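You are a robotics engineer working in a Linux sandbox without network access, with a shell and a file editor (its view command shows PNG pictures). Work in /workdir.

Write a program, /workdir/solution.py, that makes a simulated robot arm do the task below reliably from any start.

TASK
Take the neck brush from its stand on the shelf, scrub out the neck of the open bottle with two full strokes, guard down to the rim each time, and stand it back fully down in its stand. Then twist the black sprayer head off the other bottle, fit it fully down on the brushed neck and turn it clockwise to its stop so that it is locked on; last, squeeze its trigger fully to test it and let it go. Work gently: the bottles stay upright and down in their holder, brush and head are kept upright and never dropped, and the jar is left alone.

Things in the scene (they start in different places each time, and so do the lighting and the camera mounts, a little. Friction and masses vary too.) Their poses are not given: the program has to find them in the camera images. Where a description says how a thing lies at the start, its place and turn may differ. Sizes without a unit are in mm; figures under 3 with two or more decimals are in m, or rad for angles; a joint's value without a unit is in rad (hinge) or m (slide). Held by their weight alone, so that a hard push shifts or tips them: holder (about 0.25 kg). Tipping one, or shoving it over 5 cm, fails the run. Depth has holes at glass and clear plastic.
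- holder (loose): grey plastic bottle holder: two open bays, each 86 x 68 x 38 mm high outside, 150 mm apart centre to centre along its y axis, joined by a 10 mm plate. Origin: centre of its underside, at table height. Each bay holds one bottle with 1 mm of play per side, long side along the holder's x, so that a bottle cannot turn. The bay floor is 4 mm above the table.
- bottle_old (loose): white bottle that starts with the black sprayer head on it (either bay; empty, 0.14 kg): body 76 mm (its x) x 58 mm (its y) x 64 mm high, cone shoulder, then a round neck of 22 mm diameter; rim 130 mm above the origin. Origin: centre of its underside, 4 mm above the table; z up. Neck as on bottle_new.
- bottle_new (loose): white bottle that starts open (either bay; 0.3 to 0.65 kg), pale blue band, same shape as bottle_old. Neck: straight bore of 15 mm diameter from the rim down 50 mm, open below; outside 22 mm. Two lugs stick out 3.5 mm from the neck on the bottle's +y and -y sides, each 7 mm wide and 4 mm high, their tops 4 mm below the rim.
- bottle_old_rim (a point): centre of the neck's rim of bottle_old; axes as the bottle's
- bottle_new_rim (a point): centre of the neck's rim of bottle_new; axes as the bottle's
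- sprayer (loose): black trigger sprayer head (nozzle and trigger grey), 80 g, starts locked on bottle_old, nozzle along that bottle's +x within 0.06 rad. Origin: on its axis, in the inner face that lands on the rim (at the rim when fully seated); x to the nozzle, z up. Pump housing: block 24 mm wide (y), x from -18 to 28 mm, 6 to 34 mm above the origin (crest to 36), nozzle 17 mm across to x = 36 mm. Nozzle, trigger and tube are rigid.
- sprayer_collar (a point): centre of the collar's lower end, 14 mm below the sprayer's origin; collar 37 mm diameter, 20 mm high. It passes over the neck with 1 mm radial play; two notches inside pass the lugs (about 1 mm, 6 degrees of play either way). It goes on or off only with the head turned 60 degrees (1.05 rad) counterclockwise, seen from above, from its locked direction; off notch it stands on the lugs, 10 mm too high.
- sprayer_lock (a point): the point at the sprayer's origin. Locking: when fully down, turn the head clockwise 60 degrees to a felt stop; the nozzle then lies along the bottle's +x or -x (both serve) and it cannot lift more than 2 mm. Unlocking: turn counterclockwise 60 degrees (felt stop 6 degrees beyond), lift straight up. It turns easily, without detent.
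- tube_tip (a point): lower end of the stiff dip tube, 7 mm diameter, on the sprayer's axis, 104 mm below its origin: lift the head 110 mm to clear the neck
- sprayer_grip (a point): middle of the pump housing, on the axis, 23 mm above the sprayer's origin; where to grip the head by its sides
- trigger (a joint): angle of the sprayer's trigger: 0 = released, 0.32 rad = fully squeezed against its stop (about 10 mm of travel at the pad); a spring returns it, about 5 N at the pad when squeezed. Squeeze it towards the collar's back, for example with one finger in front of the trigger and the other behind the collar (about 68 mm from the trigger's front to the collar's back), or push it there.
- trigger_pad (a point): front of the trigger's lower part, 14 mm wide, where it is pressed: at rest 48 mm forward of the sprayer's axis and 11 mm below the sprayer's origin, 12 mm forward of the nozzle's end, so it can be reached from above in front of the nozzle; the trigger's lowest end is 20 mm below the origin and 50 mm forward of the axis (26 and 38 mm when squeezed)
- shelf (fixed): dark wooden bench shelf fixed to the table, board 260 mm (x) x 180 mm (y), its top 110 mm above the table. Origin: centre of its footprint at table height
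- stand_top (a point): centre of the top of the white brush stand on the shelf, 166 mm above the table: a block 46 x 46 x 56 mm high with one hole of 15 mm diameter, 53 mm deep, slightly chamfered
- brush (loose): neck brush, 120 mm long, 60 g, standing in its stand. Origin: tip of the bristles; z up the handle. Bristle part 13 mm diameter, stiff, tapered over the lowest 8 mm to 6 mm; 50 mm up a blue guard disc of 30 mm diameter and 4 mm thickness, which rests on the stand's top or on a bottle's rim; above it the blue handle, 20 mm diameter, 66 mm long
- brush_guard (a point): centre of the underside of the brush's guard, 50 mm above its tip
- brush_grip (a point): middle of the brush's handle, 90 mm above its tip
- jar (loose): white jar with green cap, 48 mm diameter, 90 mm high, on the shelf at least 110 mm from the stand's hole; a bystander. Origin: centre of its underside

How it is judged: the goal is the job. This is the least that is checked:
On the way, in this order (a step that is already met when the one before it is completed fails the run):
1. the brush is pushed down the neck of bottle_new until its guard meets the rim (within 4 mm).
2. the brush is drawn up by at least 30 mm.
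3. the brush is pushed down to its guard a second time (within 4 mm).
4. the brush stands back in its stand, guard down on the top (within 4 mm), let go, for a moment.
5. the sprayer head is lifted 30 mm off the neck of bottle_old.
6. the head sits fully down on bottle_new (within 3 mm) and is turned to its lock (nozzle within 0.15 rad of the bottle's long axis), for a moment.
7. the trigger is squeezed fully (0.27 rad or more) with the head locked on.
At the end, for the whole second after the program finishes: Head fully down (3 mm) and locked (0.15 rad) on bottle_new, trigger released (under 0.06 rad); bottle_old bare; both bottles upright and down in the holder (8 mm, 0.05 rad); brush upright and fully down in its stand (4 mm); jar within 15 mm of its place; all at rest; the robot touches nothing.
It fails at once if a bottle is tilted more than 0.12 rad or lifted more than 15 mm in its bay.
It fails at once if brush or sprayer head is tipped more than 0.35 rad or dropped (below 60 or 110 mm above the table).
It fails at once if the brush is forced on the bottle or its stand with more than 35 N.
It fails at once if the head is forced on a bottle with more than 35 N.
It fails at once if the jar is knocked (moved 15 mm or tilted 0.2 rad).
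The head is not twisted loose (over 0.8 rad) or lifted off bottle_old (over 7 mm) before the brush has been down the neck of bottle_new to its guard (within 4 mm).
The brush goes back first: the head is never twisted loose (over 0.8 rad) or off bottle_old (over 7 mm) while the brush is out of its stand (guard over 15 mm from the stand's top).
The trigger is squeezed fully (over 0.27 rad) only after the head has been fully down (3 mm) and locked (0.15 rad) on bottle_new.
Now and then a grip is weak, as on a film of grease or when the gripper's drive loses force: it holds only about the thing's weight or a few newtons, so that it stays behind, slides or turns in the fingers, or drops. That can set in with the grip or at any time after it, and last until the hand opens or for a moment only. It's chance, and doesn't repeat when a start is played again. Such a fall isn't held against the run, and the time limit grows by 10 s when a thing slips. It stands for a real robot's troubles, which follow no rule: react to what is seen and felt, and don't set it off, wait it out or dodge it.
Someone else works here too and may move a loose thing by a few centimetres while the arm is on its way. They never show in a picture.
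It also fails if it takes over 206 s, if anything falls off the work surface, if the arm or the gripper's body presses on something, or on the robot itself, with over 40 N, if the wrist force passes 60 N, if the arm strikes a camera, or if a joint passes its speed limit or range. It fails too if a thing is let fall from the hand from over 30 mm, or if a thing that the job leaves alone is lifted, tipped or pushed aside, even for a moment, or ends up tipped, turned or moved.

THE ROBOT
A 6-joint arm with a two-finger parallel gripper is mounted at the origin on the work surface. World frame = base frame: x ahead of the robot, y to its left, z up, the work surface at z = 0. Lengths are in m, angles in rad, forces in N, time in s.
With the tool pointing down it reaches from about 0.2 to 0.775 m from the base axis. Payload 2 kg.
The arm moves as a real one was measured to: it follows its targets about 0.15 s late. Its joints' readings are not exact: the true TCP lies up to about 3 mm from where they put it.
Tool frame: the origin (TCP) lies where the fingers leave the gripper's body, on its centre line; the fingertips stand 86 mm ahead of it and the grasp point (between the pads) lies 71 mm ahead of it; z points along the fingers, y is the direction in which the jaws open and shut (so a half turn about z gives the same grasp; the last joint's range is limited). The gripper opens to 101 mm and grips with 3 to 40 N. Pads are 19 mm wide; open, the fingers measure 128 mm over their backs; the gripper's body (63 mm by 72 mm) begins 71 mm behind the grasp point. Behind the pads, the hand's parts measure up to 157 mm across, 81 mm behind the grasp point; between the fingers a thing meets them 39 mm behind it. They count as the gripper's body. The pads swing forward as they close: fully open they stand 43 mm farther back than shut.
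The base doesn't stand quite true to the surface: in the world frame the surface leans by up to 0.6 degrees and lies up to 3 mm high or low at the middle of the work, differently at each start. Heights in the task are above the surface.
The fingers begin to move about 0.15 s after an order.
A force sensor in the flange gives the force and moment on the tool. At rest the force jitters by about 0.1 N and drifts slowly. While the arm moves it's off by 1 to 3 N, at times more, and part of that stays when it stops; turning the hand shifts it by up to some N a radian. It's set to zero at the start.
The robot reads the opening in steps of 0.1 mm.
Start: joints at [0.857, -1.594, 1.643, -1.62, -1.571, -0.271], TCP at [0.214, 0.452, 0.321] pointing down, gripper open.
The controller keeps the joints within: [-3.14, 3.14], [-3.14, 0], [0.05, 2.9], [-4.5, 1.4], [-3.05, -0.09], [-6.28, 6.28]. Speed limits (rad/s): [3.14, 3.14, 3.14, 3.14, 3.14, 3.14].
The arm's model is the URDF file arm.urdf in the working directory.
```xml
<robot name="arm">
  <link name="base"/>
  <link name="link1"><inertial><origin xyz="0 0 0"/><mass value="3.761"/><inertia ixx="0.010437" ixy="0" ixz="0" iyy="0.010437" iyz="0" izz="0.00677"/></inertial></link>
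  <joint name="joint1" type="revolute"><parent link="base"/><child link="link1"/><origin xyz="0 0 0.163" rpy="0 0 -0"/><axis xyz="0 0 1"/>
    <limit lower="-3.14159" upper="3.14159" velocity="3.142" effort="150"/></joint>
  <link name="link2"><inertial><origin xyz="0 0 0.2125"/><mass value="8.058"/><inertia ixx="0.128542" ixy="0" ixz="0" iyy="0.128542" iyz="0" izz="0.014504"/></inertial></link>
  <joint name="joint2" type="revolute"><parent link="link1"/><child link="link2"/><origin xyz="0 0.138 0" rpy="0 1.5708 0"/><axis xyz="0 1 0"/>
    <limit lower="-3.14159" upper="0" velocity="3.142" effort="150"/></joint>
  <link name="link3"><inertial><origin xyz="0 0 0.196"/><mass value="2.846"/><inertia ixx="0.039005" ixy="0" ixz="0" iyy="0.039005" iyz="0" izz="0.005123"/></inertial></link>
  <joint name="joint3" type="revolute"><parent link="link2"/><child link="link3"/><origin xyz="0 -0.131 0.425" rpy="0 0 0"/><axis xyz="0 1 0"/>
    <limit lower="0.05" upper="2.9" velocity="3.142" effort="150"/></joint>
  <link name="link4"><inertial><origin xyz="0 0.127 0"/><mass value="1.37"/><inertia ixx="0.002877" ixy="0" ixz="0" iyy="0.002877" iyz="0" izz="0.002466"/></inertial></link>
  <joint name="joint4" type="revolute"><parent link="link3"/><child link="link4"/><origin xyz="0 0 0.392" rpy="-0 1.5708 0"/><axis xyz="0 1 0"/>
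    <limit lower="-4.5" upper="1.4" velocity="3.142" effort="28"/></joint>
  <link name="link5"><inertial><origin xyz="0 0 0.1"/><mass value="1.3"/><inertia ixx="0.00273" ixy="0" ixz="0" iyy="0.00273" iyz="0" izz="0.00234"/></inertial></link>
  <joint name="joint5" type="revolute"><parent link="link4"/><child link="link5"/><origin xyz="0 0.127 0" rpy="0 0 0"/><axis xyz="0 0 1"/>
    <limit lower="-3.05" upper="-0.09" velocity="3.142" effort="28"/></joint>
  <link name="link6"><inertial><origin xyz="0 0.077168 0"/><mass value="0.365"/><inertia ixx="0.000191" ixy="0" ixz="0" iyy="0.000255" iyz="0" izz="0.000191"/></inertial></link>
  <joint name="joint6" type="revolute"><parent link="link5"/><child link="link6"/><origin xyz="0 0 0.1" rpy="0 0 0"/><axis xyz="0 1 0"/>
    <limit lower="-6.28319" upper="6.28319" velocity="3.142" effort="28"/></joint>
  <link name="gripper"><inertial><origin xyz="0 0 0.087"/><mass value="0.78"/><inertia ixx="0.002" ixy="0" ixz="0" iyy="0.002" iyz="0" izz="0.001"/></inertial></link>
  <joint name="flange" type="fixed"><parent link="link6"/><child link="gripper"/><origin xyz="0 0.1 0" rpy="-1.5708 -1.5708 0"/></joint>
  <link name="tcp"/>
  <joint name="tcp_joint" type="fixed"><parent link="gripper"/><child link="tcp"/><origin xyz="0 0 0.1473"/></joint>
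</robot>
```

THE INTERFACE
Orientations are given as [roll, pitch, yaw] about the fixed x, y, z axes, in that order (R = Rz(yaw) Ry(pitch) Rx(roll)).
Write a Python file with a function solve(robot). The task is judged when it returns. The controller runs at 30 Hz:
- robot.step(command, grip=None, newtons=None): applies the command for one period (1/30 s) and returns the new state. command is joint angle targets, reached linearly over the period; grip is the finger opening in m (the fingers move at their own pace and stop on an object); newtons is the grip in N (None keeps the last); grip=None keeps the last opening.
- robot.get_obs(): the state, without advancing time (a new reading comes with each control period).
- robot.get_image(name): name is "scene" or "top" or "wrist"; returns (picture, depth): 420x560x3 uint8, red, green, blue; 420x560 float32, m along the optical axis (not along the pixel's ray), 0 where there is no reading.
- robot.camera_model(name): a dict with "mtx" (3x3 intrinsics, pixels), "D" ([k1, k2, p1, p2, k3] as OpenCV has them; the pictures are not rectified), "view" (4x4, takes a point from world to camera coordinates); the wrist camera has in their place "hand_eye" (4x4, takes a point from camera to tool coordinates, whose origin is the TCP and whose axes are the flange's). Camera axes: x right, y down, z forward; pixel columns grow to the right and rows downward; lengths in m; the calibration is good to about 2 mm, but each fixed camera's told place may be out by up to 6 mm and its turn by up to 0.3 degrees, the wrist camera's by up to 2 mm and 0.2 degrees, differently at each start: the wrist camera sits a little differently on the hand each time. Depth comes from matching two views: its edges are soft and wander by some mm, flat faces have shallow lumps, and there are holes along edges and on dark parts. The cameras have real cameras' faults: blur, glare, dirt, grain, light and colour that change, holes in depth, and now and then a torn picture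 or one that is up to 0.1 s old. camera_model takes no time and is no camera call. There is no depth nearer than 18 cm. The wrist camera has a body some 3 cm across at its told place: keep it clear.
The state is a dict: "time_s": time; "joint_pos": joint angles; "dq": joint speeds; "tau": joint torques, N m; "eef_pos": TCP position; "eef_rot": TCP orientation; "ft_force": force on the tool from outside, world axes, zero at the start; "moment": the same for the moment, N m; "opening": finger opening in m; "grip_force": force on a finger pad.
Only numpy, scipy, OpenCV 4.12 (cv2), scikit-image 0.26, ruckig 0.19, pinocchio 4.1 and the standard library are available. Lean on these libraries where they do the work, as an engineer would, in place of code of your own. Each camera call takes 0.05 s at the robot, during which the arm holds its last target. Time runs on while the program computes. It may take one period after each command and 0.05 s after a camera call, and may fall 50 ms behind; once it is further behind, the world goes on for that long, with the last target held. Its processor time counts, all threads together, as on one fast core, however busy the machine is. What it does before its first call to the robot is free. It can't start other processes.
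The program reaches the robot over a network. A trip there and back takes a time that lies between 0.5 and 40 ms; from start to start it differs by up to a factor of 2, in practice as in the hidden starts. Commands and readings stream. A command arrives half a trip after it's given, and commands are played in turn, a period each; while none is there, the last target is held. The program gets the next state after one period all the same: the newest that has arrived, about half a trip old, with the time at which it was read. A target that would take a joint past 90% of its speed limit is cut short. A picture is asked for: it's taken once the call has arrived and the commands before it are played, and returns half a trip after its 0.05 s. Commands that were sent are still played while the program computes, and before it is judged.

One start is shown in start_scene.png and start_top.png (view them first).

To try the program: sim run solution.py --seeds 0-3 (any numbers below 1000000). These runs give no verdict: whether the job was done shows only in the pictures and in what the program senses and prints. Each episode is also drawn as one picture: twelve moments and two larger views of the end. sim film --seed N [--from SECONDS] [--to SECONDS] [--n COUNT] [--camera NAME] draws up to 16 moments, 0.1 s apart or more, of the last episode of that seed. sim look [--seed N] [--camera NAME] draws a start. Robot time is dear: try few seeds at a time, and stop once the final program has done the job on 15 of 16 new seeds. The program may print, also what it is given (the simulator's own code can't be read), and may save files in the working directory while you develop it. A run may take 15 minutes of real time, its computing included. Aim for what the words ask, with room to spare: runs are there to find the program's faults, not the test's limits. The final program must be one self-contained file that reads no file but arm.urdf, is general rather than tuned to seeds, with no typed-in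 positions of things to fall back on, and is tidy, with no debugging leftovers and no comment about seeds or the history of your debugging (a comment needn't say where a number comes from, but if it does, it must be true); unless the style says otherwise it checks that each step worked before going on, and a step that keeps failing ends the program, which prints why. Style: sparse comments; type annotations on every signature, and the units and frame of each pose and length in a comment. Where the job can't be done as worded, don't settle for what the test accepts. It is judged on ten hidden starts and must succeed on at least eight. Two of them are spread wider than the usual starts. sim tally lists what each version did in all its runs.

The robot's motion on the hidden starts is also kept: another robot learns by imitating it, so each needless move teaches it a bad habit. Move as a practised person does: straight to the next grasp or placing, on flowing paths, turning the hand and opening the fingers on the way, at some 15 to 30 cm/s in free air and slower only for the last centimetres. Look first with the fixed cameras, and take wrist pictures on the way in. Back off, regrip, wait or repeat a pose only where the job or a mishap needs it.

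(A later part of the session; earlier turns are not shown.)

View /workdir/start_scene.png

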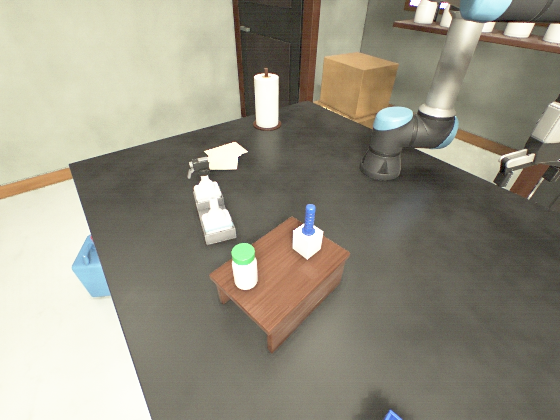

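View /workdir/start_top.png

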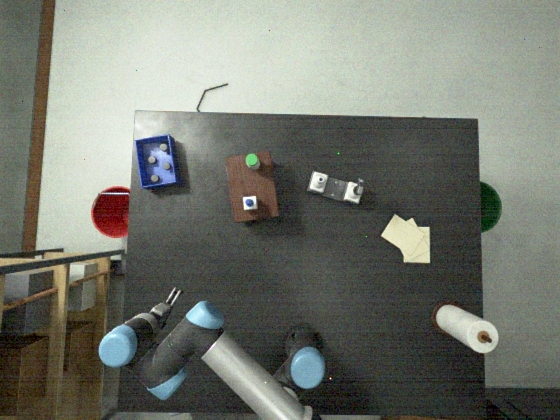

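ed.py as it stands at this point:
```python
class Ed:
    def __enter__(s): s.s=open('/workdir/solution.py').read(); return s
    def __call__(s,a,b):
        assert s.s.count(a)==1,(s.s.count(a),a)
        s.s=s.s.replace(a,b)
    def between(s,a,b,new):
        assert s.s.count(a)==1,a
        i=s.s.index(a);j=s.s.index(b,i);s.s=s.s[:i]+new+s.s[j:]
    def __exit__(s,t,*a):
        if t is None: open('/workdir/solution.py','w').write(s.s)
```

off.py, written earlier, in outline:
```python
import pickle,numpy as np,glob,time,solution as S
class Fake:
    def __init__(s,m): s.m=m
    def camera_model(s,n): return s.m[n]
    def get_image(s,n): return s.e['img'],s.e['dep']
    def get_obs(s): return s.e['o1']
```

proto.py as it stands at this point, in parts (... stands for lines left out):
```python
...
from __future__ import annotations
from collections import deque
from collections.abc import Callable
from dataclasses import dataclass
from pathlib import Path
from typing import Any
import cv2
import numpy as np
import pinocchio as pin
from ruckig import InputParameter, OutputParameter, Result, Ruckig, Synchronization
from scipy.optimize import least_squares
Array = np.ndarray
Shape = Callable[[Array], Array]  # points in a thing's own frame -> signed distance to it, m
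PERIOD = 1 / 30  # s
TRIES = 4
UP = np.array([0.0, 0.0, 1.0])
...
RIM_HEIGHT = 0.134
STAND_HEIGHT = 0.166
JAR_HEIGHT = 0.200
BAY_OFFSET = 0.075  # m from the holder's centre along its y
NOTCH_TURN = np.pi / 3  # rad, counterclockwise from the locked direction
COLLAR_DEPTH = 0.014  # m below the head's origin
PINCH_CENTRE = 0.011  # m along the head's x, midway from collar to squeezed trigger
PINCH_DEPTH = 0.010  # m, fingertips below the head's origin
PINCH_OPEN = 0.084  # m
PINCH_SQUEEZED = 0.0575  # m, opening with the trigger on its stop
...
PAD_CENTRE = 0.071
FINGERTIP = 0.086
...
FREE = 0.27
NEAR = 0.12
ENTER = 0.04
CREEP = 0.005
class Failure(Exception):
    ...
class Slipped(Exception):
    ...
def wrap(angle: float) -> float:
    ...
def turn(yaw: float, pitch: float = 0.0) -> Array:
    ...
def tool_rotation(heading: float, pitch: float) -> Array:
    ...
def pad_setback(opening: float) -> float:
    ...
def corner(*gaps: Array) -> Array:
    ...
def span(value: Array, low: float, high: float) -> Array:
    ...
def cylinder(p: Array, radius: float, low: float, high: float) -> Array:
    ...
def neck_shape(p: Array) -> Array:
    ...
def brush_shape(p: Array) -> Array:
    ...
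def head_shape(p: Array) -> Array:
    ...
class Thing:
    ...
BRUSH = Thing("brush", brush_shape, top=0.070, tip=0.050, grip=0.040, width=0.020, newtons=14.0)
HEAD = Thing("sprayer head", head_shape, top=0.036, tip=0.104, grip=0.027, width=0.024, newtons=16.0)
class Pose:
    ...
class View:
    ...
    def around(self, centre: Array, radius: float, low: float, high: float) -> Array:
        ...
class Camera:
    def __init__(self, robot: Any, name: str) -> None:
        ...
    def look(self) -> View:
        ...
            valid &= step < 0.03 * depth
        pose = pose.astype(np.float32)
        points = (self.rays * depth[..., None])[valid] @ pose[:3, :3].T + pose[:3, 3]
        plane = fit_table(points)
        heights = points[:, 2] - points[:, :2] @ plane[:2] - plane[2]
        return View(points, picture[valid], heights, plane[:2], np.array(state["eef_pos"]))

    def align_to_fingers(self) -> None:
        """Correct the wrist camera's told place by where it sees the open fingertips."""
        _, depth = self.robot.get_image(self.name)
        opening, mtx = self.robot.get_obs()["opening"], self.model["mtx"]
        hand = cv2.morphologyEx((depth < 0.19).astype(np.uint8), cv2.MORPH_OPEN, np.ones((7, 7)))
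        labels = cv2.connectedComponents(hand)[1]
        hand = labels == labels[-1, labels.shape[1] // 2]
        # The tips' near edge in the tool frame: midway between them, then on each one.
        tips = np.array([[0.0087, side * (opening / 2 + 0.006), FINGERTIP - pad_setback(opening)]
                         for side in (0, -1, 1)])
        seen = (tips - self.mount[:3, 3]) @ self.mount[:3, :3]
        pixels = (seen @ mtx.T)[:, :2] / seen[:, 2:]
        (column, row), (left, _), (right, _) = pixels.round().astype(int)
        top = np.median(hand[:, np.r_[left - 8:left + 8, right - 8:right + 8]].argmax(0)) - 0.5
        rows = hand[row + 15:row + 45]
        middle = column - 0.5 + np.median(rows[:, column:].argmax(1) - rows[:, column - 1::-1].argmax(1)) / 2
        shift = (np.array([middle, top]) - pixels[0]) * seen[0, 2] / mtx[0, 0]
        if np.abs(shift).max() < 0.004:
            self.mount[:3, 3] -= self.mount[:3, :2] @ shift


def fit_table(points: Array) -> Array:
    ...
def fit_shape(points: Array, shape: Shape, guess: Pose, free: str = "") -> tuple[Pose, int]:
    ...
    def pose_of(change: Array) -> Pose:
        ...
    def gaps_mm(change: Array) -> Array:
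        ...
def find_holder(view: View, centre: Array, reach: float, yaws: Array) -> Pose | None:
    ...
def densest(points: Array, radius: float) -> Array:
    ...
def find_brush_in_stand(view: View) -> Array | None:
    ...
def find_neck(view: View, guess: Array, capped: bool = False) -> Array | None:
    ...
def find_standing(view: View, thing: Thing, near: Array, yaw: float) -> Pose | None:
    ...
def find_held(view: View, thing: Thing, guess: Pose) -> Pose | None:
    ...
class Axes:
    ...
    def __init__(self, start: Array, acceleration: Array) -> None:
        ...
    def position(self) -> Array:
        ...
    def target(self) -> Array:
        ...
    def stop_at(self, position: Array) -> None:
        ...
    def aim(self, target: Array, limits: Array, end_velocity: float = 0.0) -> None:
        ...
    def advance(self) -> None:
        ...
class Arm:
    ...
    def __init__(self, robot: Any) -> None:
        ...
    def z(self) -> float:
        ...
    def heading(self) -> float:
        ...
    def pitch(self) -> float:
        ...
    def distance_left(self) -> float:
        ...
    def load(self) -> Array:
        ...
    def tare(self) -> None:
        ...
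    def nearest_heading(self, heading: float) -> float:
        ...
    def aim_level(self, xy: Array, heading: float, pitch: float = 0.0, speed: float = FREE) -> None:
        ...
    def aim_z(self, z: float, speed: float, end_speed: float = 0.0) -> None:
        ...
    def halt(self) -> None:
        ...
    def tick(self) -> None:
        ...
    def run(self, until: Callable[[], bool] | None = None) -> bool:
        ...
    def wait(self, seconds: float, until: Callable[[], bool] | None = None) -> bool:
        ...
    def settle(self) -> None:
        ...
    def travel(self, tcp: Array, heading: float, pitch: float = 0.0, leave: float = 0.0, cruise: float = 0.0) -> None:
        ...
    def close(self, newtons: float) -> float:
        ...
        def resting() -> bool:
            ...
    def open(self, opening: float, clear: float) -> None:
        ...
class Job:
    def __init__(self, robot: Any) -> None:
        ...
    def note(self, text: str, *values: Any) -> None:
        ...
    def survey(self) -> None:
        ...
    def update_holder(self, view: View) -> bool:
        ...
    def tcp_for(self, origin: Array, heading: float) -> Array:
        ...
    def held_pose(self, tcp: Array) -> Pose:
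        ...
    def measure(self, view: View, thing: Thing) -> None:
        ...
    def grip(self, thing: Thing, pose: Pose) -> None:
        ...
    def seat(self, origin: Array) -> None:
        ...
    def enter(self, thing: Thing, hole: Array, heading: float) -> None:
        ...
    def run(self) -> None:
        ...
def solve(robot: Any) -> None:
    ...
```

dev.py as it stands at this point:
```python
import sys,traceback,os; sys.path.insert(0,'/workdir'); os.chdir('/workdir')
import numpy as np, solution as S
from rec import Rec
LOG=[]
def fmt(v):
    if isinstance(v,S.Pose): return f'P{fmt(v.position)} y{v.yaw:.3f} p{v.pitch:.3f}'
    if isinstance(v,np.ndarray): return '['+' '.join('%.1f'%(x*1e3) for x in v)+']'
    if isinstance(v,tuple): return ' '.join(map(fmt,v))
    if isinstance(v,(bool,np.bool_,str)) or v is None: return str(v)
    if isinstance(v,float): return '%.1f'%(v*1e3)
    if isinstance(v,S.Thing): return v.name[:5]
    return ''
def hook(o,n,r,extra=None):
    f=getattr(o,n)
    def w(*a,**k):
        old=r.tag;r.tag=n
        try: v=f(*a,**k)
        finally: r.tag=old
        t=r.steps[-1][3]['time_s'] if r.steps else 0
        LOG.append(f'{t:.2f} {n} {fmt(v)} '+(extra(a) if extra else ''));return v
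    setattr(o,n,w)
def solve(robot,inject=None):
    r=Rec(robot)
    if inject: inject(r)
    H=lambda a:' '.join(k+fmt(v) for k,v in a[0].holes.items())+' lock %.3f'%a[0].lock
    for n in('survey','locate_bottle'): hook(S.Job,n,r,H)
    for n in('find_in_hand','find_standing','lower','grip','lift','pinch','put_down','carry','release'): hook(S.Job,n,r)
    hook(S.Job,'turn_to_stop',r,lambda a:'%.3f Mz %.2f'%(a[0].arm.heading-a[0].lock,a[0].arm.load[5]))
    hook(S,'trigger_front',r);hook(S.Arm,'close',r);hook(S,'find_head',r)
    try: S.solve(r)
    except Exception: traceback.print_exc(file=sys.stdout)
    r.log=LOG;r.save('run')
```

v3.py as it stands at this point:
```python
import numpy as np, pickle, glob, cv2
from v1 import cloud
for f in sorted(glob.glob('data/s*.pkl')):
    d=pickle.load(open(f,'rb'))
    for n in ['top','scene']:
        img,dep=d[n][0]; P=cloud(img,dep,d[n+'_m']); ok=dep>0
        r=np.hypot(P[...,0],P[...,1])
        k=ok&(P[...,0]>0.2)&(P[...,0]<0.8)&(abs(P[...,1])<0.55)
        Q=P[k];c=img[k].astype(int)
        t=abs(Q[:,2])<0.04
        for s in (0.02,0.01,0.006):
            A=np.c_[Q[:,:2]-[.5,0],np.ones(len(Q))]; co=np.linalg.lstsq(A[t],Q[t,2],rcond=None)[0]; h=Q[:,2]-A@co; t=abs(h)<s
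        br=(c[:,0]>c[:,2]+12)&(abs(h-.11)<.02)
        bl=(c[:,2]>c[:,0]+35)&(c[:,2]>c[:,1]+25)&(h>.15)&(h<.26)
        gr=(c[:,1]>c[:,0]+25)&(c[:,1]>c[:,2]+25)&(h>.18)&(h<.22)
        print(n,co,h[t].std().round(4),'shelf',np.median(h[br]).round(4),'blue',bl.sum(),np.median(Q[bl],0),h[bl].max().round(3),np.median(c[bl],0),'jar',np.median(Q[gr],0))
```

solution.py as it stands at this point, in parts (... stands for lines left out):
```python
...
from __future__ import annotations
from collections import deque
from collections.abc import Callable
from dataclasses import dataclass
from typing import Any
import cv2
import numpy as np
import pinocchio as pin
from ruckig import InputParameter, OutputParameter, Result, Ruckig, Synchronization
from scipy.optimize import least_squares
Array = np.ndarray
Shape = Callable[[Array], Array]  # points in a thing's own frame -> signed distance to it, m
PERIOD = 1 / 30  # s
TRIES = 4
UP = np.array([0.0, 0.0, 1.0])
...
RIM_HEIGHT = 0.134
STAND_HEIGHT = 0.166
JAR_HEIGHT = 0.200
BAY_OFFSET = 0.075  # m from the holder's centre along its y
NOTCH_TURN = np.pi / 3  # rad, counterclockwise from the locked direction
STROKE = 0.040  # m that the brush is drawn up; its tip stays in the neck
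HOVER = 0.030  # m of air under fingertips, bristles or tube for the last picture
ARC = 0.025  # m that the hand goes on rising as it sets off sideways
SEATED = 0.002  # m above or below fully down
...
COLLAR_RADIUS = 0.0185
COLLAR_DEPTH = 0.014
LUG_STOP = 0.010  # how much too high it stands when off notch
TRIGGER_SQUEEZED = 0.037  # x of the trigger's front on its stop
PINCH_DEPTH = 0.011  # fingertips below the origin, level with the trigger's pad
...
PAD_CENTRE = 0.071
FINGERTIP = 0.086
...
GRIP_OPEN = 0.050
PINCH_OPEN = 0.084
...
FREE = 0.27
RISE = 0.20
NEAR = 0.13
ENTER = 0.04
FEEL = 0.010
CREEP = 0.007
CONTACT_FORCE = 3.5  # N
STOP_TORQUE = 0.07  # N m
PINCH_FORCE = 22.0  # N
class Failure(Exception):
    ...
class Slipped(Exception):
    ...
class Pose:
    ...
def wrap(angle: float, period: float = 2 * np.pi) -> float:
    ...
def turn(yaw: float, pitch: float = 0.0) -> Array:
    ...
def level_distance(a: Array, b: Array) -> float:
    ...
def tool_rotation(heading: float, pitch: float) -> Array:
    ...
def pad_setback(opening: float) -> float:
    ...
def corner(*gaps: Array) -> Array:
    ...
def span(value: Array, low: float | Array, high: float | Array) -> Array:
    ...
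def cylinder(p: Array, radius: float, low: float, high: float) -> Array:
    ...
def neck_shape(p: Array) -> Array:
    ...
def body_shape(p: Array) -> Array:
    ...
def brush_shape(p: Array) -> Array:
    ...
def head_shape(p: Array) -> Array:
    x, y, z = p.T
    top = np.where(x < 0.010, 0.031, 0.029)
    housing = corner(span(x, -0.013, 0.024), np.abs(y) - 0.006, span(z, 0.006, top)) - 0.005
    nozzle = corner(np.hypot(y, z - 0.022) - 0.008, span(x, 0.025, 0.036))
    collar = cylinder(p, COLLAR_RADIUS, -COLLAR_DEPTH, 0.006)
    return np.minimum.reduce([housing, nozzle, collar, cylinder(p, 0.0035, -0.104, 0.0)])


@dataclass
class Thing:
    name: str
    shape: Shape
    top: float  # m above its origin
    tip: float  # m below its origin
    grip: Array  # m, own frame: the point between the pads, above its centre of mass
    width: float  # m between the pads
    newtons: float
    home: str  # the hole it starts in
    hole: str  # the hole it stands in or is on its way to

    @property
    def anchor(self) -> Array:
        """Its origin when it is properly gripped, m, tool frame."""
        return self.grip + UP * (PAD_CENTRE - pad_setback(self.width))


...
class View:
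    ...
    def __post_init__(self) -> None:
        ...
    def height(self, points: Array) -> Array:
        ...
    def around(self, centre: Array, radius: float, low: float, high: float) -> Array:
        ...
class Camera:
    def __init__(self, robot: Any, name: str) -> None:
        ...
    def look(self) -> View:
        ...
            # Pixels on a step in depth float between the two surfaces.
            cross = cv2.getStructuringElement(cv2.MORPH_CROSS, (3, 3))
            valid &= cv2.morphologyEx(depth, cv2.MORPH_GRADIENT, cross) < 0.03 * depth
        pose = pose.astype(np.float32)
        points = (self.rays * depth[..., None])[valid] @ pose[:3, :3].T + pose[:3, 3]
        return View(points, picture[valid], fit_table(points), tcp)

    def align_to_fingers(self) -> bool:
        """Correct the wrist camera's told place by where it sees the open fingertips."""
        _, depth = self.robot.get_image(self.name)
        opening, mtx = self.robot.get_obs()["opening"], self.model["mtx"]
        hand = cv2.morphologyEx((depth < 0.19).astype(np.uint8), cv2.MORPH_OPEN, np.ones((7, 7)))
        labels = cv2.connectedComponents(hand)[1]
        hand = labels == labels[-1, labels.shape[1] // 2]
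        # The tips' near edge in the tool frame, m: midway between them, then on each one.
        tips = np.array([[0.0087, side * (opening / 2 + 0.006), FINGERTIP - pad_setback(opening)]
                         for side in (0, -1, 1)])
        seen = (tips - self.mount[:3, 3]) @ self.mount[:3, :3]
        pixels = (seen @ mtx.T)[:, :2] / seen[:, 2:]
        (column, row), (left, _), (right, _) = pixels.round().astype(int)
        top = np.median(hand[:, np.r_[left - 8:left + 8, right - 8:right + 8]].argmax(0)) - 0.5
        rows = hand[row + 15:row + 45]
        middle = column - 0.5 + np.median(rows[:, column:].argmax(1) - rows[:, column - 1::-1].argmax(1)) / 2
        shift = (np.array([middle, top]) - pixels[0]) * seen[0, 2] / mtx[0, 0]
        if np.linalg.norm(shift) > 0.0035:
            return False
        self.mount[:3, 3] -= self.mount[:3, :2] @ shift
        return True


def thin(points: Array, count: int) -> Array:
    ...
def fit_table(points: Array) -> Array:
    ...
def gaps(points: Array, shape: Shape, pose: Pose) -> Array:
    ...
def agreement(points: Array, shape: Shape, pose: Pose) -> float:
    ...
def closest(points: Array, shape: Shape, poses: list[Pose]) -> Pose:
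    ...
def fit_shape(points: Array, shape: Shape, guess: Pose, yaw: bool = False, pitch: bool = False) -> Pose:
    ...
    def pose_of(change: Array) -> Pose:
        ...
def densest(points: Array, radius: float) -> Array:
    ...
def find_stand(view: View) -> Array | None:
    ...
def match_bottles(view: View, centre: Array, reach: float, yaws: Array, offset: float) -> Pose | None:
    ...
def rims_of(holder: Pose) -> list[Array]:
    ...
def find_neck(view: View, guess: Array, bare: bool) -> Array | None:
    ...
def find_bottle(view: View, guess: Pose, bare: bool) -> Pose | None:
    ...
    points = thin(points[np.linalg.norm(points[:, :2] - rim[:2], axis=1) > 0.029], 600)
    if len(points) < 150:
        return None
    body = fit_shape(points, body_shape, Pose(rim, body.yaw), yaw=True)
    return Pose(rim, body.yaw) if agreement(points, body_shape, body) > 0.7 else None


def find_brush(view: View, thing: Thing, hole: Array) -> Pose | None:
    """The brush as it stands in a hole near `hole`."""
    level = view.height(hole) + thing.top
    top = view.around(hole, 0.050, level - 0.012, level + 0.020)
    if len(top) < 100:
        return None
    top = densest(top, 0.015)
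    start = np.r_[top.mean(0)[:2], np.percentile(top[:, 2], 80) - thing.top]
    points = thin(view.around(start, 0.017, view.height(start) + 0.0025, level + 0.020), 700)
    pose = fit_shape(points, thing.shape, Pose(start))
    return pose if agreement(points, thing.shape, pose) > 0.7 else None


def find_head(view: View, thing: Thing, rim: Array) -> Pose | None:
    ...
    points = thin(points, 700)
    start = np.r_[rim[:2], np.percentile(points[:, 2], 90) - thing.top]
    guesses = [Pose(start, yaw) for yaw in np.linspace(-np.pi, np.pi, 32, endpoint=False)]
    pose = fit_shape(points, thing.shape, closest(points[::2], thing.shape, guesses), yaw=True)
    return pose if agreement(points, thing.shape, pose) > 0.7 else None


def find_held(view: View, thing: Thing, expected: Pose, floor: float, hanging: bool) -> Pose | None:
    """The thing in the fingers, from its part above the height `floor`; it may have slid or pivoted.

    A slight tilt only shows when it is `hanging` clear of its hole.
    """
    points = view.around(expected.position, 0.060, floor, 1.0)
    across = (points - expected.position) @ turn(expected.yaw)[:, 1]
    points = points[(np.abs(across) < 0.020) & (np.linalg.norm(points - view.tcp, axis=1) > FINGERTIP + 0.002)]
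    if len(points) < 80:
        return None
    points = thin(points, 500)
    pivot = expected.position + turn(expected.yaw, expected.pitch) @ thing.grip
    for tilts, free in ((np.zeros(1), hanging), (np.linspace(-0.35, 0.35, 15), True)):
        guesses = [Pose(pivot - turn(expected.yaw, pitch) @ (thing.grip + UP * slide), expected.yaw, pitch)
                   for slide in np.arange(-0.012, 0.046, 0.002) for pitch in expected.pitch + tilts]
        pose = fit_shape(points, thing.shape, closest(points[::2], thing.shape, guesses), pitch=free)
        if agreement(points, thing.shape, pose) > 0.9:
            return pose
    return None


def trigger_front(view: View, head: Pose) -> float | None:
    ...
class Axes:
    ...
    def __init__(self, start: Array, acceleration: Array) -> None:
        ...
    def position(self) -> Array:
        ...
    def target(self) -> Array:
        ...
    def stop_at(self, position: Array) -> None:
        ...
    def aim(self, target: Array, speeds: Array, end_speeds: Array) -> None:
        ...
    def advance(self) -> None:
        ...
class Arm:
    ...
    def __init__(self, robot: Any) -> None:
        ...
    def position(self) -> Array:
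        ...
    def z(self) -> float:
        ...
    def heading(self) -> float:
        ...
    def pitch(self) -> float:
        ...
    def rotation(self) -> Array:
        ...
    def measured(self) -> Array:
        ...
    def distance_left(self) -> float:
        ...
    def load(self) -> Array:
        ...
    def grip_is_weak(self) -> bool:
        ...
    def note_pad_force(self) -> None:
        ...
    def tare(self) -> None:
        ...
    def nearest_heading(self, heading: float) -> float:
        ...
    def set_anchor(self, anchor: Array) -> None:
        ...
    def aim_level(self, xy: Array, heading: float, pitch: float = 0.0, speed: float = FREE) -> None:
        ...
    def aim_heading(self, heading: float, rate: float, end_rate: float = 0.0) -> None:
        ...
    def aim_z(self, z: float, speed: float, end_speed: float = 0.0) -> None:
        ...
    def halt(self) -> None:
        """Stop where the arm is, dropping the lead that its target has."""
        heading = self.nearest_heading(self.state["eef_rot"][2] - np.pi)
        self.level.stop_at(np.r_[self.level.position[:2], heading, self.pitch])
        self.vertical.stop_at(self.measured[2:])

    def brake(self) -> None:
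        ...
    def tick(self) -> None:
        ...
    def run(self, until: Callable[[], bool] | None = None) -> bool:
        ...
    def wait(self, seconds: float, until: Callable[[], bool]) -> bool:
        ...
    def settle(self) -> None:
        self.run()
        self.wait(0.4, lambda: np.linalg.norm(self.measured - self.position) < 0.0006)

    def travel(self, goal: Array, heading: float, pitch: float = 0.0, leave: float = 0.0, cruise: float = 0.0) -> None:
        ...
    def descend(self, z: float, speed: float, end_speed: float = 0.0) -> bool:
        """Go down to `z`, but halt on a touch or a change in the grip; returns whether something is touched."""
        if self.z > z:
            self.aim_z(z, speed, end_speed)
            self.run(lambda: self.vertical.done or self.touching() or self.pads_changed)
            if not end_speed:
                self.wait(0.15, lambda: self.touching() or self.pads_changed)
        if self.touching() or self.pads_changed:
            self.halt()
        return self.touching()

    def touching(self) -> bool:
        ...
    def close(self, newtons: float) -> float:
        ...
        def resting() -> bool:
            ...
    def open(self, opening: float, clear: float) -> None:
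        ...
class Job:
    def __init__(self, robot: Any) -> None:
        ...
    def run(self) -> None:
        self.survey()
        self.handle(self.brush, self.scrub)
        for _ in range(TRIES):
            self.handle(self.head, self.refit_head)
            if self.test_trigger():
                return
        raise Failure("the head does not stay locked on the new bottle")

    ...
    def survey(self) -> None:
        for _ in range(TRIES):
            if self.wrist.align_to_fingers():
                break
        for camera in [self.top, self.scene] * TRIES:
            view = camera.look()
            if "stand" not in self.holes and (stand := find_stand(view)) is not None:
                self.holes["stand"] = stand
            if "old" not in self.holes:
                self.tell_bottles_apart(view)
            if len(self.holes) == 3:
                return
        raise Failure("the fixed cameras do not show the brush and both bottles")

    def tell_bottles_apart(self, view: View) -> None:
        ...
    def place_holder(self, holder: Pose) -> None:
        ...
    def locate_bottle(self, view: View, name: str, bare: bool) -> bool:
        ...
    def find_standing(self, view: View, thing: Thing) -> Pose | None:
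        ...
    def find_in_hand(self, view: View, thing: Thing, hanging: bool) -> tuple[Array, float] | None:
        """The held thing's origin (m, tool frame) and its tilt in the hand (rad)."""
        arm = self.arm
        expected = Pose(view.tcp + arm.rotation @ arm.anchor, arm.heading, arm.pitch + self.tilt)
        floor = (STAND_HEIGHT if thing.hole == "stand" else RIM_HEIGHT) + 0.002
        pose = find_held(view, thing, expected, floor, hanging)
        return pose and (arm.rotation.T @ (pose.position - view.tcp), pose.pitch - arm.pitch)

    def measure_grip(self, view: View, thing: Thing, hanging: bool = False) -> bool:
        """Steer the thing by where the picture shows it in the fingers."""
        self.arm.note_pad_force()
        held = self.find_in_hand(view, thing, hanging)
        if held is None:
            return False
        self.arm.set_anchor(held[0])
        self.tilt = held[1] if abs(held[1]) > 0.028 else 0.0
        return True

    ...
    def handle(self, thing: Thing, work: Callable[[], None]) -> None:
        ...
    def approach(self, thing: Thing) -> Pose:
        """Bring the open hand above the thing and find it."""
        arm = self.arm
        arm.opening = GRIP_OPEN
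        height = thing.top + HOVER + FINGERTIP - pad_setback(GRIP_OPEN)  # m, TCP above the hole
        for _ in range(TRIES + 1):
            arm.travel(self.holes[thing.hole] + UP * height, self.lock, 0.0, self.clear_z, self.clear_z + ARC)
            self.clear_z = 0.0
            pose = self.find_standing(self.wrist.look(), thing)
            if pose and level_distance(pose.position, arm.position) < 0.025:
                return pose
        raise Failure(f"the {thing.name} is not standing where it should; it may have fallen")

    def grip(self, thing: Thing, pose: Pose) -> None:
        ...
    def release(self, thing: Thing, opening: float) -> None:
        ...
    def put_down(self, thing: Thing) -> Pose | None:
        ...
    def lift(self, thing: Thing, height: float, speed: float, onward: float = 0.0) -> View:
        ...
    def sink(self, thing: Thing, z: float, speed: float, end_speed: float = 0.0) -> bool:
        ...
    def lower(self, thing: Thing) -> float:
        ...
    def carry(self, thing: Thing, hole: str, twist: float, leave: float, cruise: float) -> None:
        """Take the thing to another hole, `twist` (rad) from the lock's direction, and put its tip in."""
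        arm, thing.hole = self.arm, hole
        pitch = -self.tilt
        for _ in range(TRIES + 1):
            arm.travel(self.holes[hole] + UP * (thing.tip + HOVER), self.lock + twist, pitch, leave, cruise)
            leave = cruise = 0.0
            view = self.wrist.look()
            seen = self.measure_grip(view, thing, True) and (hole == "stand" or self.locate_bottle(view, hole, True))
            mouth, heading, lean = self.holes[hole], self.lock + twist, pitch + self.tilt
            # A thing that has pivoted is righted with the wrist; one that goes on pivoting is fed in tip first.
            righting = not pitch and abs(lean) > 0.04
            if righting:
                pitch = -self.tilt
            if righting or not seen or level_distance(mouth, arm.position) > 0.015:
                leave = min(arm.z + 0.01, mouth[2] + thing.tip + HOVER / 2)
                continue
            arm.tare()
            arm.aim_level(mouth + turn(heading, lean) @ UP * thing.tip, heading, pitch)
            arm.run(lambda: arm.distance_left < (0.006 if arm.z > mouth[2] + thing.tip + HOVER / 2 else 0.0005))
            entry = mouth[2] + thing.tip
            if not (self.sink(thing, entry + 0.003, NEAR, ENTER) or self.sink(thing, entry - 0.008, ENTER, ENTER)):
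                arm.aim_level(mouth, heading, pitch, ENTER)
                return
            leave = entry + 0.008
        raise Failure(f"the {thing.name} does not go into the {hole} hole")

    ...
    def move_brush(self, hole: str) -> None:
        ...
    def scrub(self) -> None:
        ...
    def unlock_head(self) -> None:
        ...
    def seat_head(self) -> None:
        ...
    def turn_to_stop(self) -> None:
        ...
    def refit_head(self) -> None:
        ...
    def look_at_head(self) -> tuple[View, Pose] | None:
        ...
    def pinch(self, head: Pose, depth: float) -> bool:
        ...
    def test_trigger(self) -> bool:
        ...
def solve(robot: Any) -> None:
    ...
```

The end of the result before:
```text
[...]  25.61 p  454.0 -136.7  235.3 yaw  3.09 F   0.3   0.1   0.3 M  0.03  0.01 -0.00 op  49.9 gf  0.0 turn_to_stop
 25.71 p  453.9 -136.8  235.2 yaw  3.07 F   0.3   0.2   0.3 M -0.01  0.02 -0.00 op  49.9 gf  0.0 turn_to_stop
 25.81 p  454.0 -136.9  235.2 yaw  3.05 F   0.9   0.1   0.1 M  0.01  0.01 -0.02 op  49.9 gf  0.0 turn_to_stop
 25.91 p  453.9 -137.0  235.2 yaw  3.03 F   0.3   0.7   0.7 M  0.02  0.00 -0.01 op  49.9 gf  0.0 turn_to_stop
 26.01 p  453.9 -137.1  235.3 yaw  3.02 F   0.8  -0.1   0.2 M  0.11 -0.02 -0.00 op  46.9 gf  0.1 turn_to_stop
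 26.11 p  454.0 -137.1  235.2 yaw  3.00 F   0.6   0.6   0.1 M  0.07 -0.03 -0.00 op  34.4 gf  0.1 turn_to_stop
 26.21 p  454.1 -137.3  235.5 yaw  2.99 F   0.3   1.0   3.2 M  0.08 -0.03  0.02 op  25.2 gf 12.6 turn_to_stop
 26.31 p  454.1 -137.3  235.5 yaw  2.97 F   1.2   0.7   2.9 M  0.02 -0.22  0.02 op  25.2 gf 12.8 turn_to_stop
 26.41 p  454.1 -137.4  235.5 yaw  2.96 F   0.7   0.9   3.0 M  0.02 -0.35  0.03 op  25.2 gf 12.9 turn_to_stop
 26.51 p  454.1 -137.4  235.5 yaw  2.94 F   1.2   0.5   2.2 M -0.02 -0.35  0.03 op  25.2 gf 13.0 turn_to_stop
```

```bash
cd /workdir; python3 - <<'E'
from ed import Ed
with Ed() as R:
    R('''        self.vertical.stop_at(self.measured[2:])
''','''        self.vertical.stop_at(self.measured[2:])
        self.tick()
''')
    R('''        if self.touching() or self.pads_changed:
            self.halt()
        return self.touching()
''','''        touched = self.touching()
        if touched or self.pads_changed:
            self.halt()
        return touched
''')
    R('''        self.wait(0.4, lambda: np.linalg.norm(self.measured - self.position) < 0.0006)
''','''        self.wait(0.5, self.arrived)

    def arrived(self) -> bool:
        return np.linalg.norm(self.measured - self.position) < 0.0006 and np.abs(self.state["dq"]).max() < 0.08
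''')
    R('''        for _ in range(TRIES + 1):
            arm.travel(self.holes[thing.hole] + UP * height, self.lock, 0.0, self.clear_z, self.clear_z + ARC)
            self.clear_z = 0.0
''','''        leave = self.clear_z
        for _ in range(TRIES + 1):
            arm.travel(self.holes[thing.hole] + UP * height, self.lock, 0.0, leave, leave + ARC)
            leave = 0.0
''')
    R('''def find_brush(view: View, thing: Thing, hole: Array) -> Pose | None:
    """The brush as it stands in a hole near `hole`."""
    level = view.height(hole) + thing.top
''','''def find_brush(view: View, thing: Thing, hole: Array) -> Pose | None:
    """The brush as it stands in its hole, whose top is near `hole` (m, world)."""
    level = thing.floor + thing.top
''')
    R('''    @property
    def anchor(self)''','''    @property
    def floor(self) -> float:
        """Height of its hole's top above the table, m."""
        return STAND_HEIGHT if self.hole == "stand" else RIM_HEIGHT

    @property
    def anchor(self)''')
    R('''expected: Pose, floor: float, hanging: bool) -> Pose | None:
    """The thing in the fingers, from its part above the height `floor`; it may have slid or pivoted.''','''expected: Pose, hanging: bool) -> Pose | None:
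    """The thing in the fingers, from the part that shows above its hole; it may have slid or pivoted.''')
    R('0.060, floor, 1.0)','0.060, thing.floor + 0.002, 1.0)')
    R('''        floor = (STAND_HEIGHT if thing.hole == "stand" else RIM_HEIGHT) + 0.002
        pose = find_held(view, thing, expected, floor, hanging)''','''        pose = find_held(view, thing, expected, hanging)''')
    R('abs(held[1]) > 0.028','abs(held[1]) > 0.03')
    R('''    def align_to_fingers(self) -> bool:
        """Correct the wrist camera's told place by where it sees the open fingertips."""
''','''    def align_to_fingers(self) -> None:
        """Correct the wrist camera's told place by where it sees the open fingertips."""
        shifts = [shift for shift in (self.finger_shift() for _ in range(3)) if np.linalg.norm(shift) < 0.004]
        if shifts:
            self.mount[:3, 3] -= self.mount[:3, :2] @ np.median(shifts, axis=0)

    def finger_shift(self) -> Array:
        """How far the fingertips appear from where they should, m along the camera's x and y."""
''')
    R('''        shift = (np.array([middle, top]) - pixels[0]) * seen[0, 2] / mtx[0, 0]
        if np.linalg.norm(shift) > 0.0035:
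            return False
        self.mount[:3, 3] -= self.mount[:3, :2] @ shift
        return True
''','''        return (np.array([middle, top]) - pixels[0]) * seen[0, 2] / mtx[0, 0]
''')
    R('''        for _ in range(TRIES):
            if self.wrist.align_to_fingers():
                break
''','''        self.wrist.align_to_fingers()
''')
s=open('dev.py').read()
s=s.replace("    try: S.solve(r)","""    ag=S.agreement;r.ag=[]
    def ag2(p,sh,q):
        v=ag(p,sh,q);LOG.append(f'{r.steps[-1][3]["time_s"]:.2f} ag {sys._getframe(1).f_code.co_name}:{sh.__name__} {v:.2f} {len(p)}');return v
    S.agreement=ag2
    try: S.solve(r)""")
open('dev.py','w').write(s)
E
cat > t4.py <<'E'
from off import *
import cv2
mt=cv2.matchTemplate;sc=[]
def w(*a): r=mt(*a);sc.append(r.max());return r
cv2.matchTemplate=w
out=[]
for f in sorted(glob.glob('data/run_*.pkl')):
    d=pickle.load(open(f,'rb'));F=Fake(d['m']);F.e=[e for e in d['imgs'] if e['cam']=='top'][0];v=S.Camera(F,'top').look();sc.clear()
    h=S.match_bottles(v,np.array([.45,0]),.5,np.linspace(0,np.pi,24,endpoint=False),.075);m=max(sc)
    tops=sorted(len(v.around(r,.045,.148,.184)) for r in S.rims_of(h));hd=max((v.around(r,.045,.148,.184)-r for r in S.rims_of(h)),key=len)
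    c=S.Camera(F,'wrist');s1=[]
    for e in d['imgs']:
        if e['tag'] in('','carry') and e['cam']=='wrist' and e['o1']['time_s']>4:
            F.e=e;vv=c.look();sc.clear()
            if S.match_bottles(vv,e['o1']['eef_pos'],.068,h.yaw+np.linspace(-.3,.3,3),0): s1.append(int(max(sc)))
    red,green,blue=v.colours.T.astype('f');nb=((blue>1.3*red+5)&(blue>1.15*green)&(v.heights>.18)&(v.heights<.25)&(np.hypot(*v.points[:,:2].T)>.25)&(np.hypot(*v.points[:,:2].T)<.85)).sum()
    print(f[-8:-4],int(m),tops,'fwd %.1f'%(abs((hd@S.turn(h.yaw))[:,0].mean())*1e3),'blue',nb,s1)
for f in sorted(glob.glob('data/s*.pkl')):
    d=pickle.load(open(f,'rb'));F=Fake({n:d[n+'_m'] for n in('top','scene','wrist')});F.e=dict(img=d['scene'][0][0],dep=d['scene'][0][1],o1=d['obs']);v=S.Camera(F,'scene').look();sc.clear()
    h=S.match_bottles(v,np.array([.45,0]),.5,np.linspace(0,np.pi,24,endpoint=False),.075);print('scene',max(sc),h and h.position*1e3,h and sorted(len(v.around(r,.045,.148,.184)) for r in S.rims_of(h)))
E
OMP_NUM_THREADS=1 python3 t4.py
```

```text
0269 571 [0, 72] fwd 6.3 blue 28 [354, 222, 312, 369, 307, 310]
0281 639 [0, 74] fwd 9.3 blue 32 [373, 215, 319, 363, 324, 314]
0483 574 [0, 71] fwd 7.8 blue 45 [365, 364, 220, 326, 385, 339, 316, 322]
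0934 571 [0, 76] fwd 8.1 blue 38 [365, 191, 310, 384, 320, 323]
0942 596 [0, 76] fwd 9.9 blue 34 [355, 216, 313, 368, 313, 312]
1848 599 [0, 78] fwd 9.1 blue 36 [387, 356, 213, 309, 302, 289, 368, 316, 309]
2195 571 [0, 80] fwd 9.5 blue 22 [358, 212, 311, 363, 309, 312]
2376 546 [0, 77] fwd 6.2 blue 32 [355, 207, 304, 371, 317, 313]
2500 582 [0, 77] fwd 2.6 blue 34 [362, 219, 314, 383, 317, 319]
2965 622 [0, 72] fwd 9.0 blue 39 [351, 223, 307, 308, 366, 314, 305]
3302 551 [0, 74] fwd 8.4 blue 35 [352, 199, 303, 359, 312, 302]
3911 567 [0, 74] fwd 1.5 blue 36 [348, 219, 313, 376, 316, 314, 308]
4719 593 [0, 83] fwd 3.2 blue 27 [300, 357, 205, 322, 309, 305, 376, 310, 312]
4940 612 [0, 72] fwd 7.7 blue 38 [363, 212, 311, 376, 318, 319]
5411 615 [0, 72] fwd 9.5 blue 45 [354, 199, 312, 371, 310, 304]
5418 585 [0, 67] fwd 12.5 blue 31 [372, 235, 323, 368, 317, 306]
5851 581 [0, 92] fwd 8.8 blue 29 [359, 358, 209, 310, 357, 311, 319, 305]
6194 605 [0, 74] fwd 4.5 blue 36 [354, 216, 312, 362, 313, 317, 314, 313]
6554 571 [0, 71] fwd 5.5 blue 37 [265, 348, 215, 307, 380, 314, 311]
6908 572 [0, 85] fwd 7.6 blue 23 [361, 212, 313, 371, 315, 315]
7268 546 [0, 75] fwd 4.8 blue 33 [361, 214, 308, 371, 316, 318]
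8786 578 [0, 72] fwd 9.8 blue 38 [371, 358, 202, 290, 310, 376, 367, 312, 298]
8945 506 [0, 76] fwd 9.5 blue 40 [352, 211, 307, 363, 317, 312]
9124 591 [0, 75] fwd 12.6 blue 34 [356, 215, 309, 362, 314, 311]
9446 569 [0, 72] fwd 5.6 blue 38 [346, 213, 311, 368, 321, 299, 310]
scene 445.72525 [ 542. -168.  134.] [0, 96]
scene 515.0 [550. -72. 134.] [0, 160]
scene 483.65912 [526. -32. 134.] [0, 167]
scene 521.28015 [558.  48. 134.] [0, 209]
scene 515.8068 [ 610. -104.  134.] [0, 125]
scene 486.85248 [ 486. -112.  134.] [0, 153]
scene 486.5 [ 530. -112.  134.] [0, 116]
scene 493.0857 [ 582. -124.  134.] [0, 124]
```

```bash
cd /workdir; cat > t5.py <<'E'
from off import *
def m(v):
    h=S.match_bottles(v,np.array([.45,0]),.5,np.linspace(0,np.pi,24,endpoint=False),.075)
    r=max(S.rims_of(h),key=lambda r:len(v.around(r,.045,.148,.184)));R=S.turn(S.wrap(h.yaw,np.pi));o=[]
    b=(v.around(r,.06,.045,.10)-r)@R;b=b[abs(b[:,1])<.035];c=np.percentile(b[:,0],[3,97]).mean()
    for lo in(.148,.125):
        p=(v.around(r,.06,lo,.184)-r)@R;p=p[abs(p[:,1])<.022];o+=[p[:,0].mean(),np.percentile(p[:,0],[2,98]).mean()]
    return np.r_[o,c]*1e3
A=[]
for f in sorted(glob.glob('data/run_*.pkl')):
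    d=pickle.load(open(f,'rb'));F=Fake(d['m']);F.e=[e for e in d['imgs'] if e['cam']=='top'][0];A.append(m(S.Camera(F,'top').look()))
A=np.array(A);print(A.mean(0),A.std(0),A.min(0));B=A[:,:4]-A[:,4:];print(B.mean(0),B.std(0),B.min(0))
A=[]
for f in sorted(glob.glob('data/s*.pkl')):
    d=pickle.load(open(f,'rb'));F=Fake({n:d[n+'_m'] for n in('top','scene','wrist')});F.e=dict(img=d['scene'][0][0],dep=d['scene'][0][1],o1=d['obs']);A.append(m(S.Camera(F,'scene').look()))
A=np.array(A);print(A.mean(0),A.std(0),A.min(0))
E
OMP_NUM_THREADS=1 python3 t5.py
```

```text
[ 7.6  9.4  7.7 11.2  1.1] [2.8 2.8 2.9 3.1 2.4] [ 1.5  2.8  1.9  4.5 -4. ]
[ 6.4  8.2  6.6 10. ] [1.5 1.5 1.3 1.4] [3.6 5.4 4.1 7.6]
[ 8.2  7.1  8.7  9.7 -0.3] [2.1 2.6 2.8 2.6 2.1] [ 4.1  1.2  5.2  4.6 -5. ]
```

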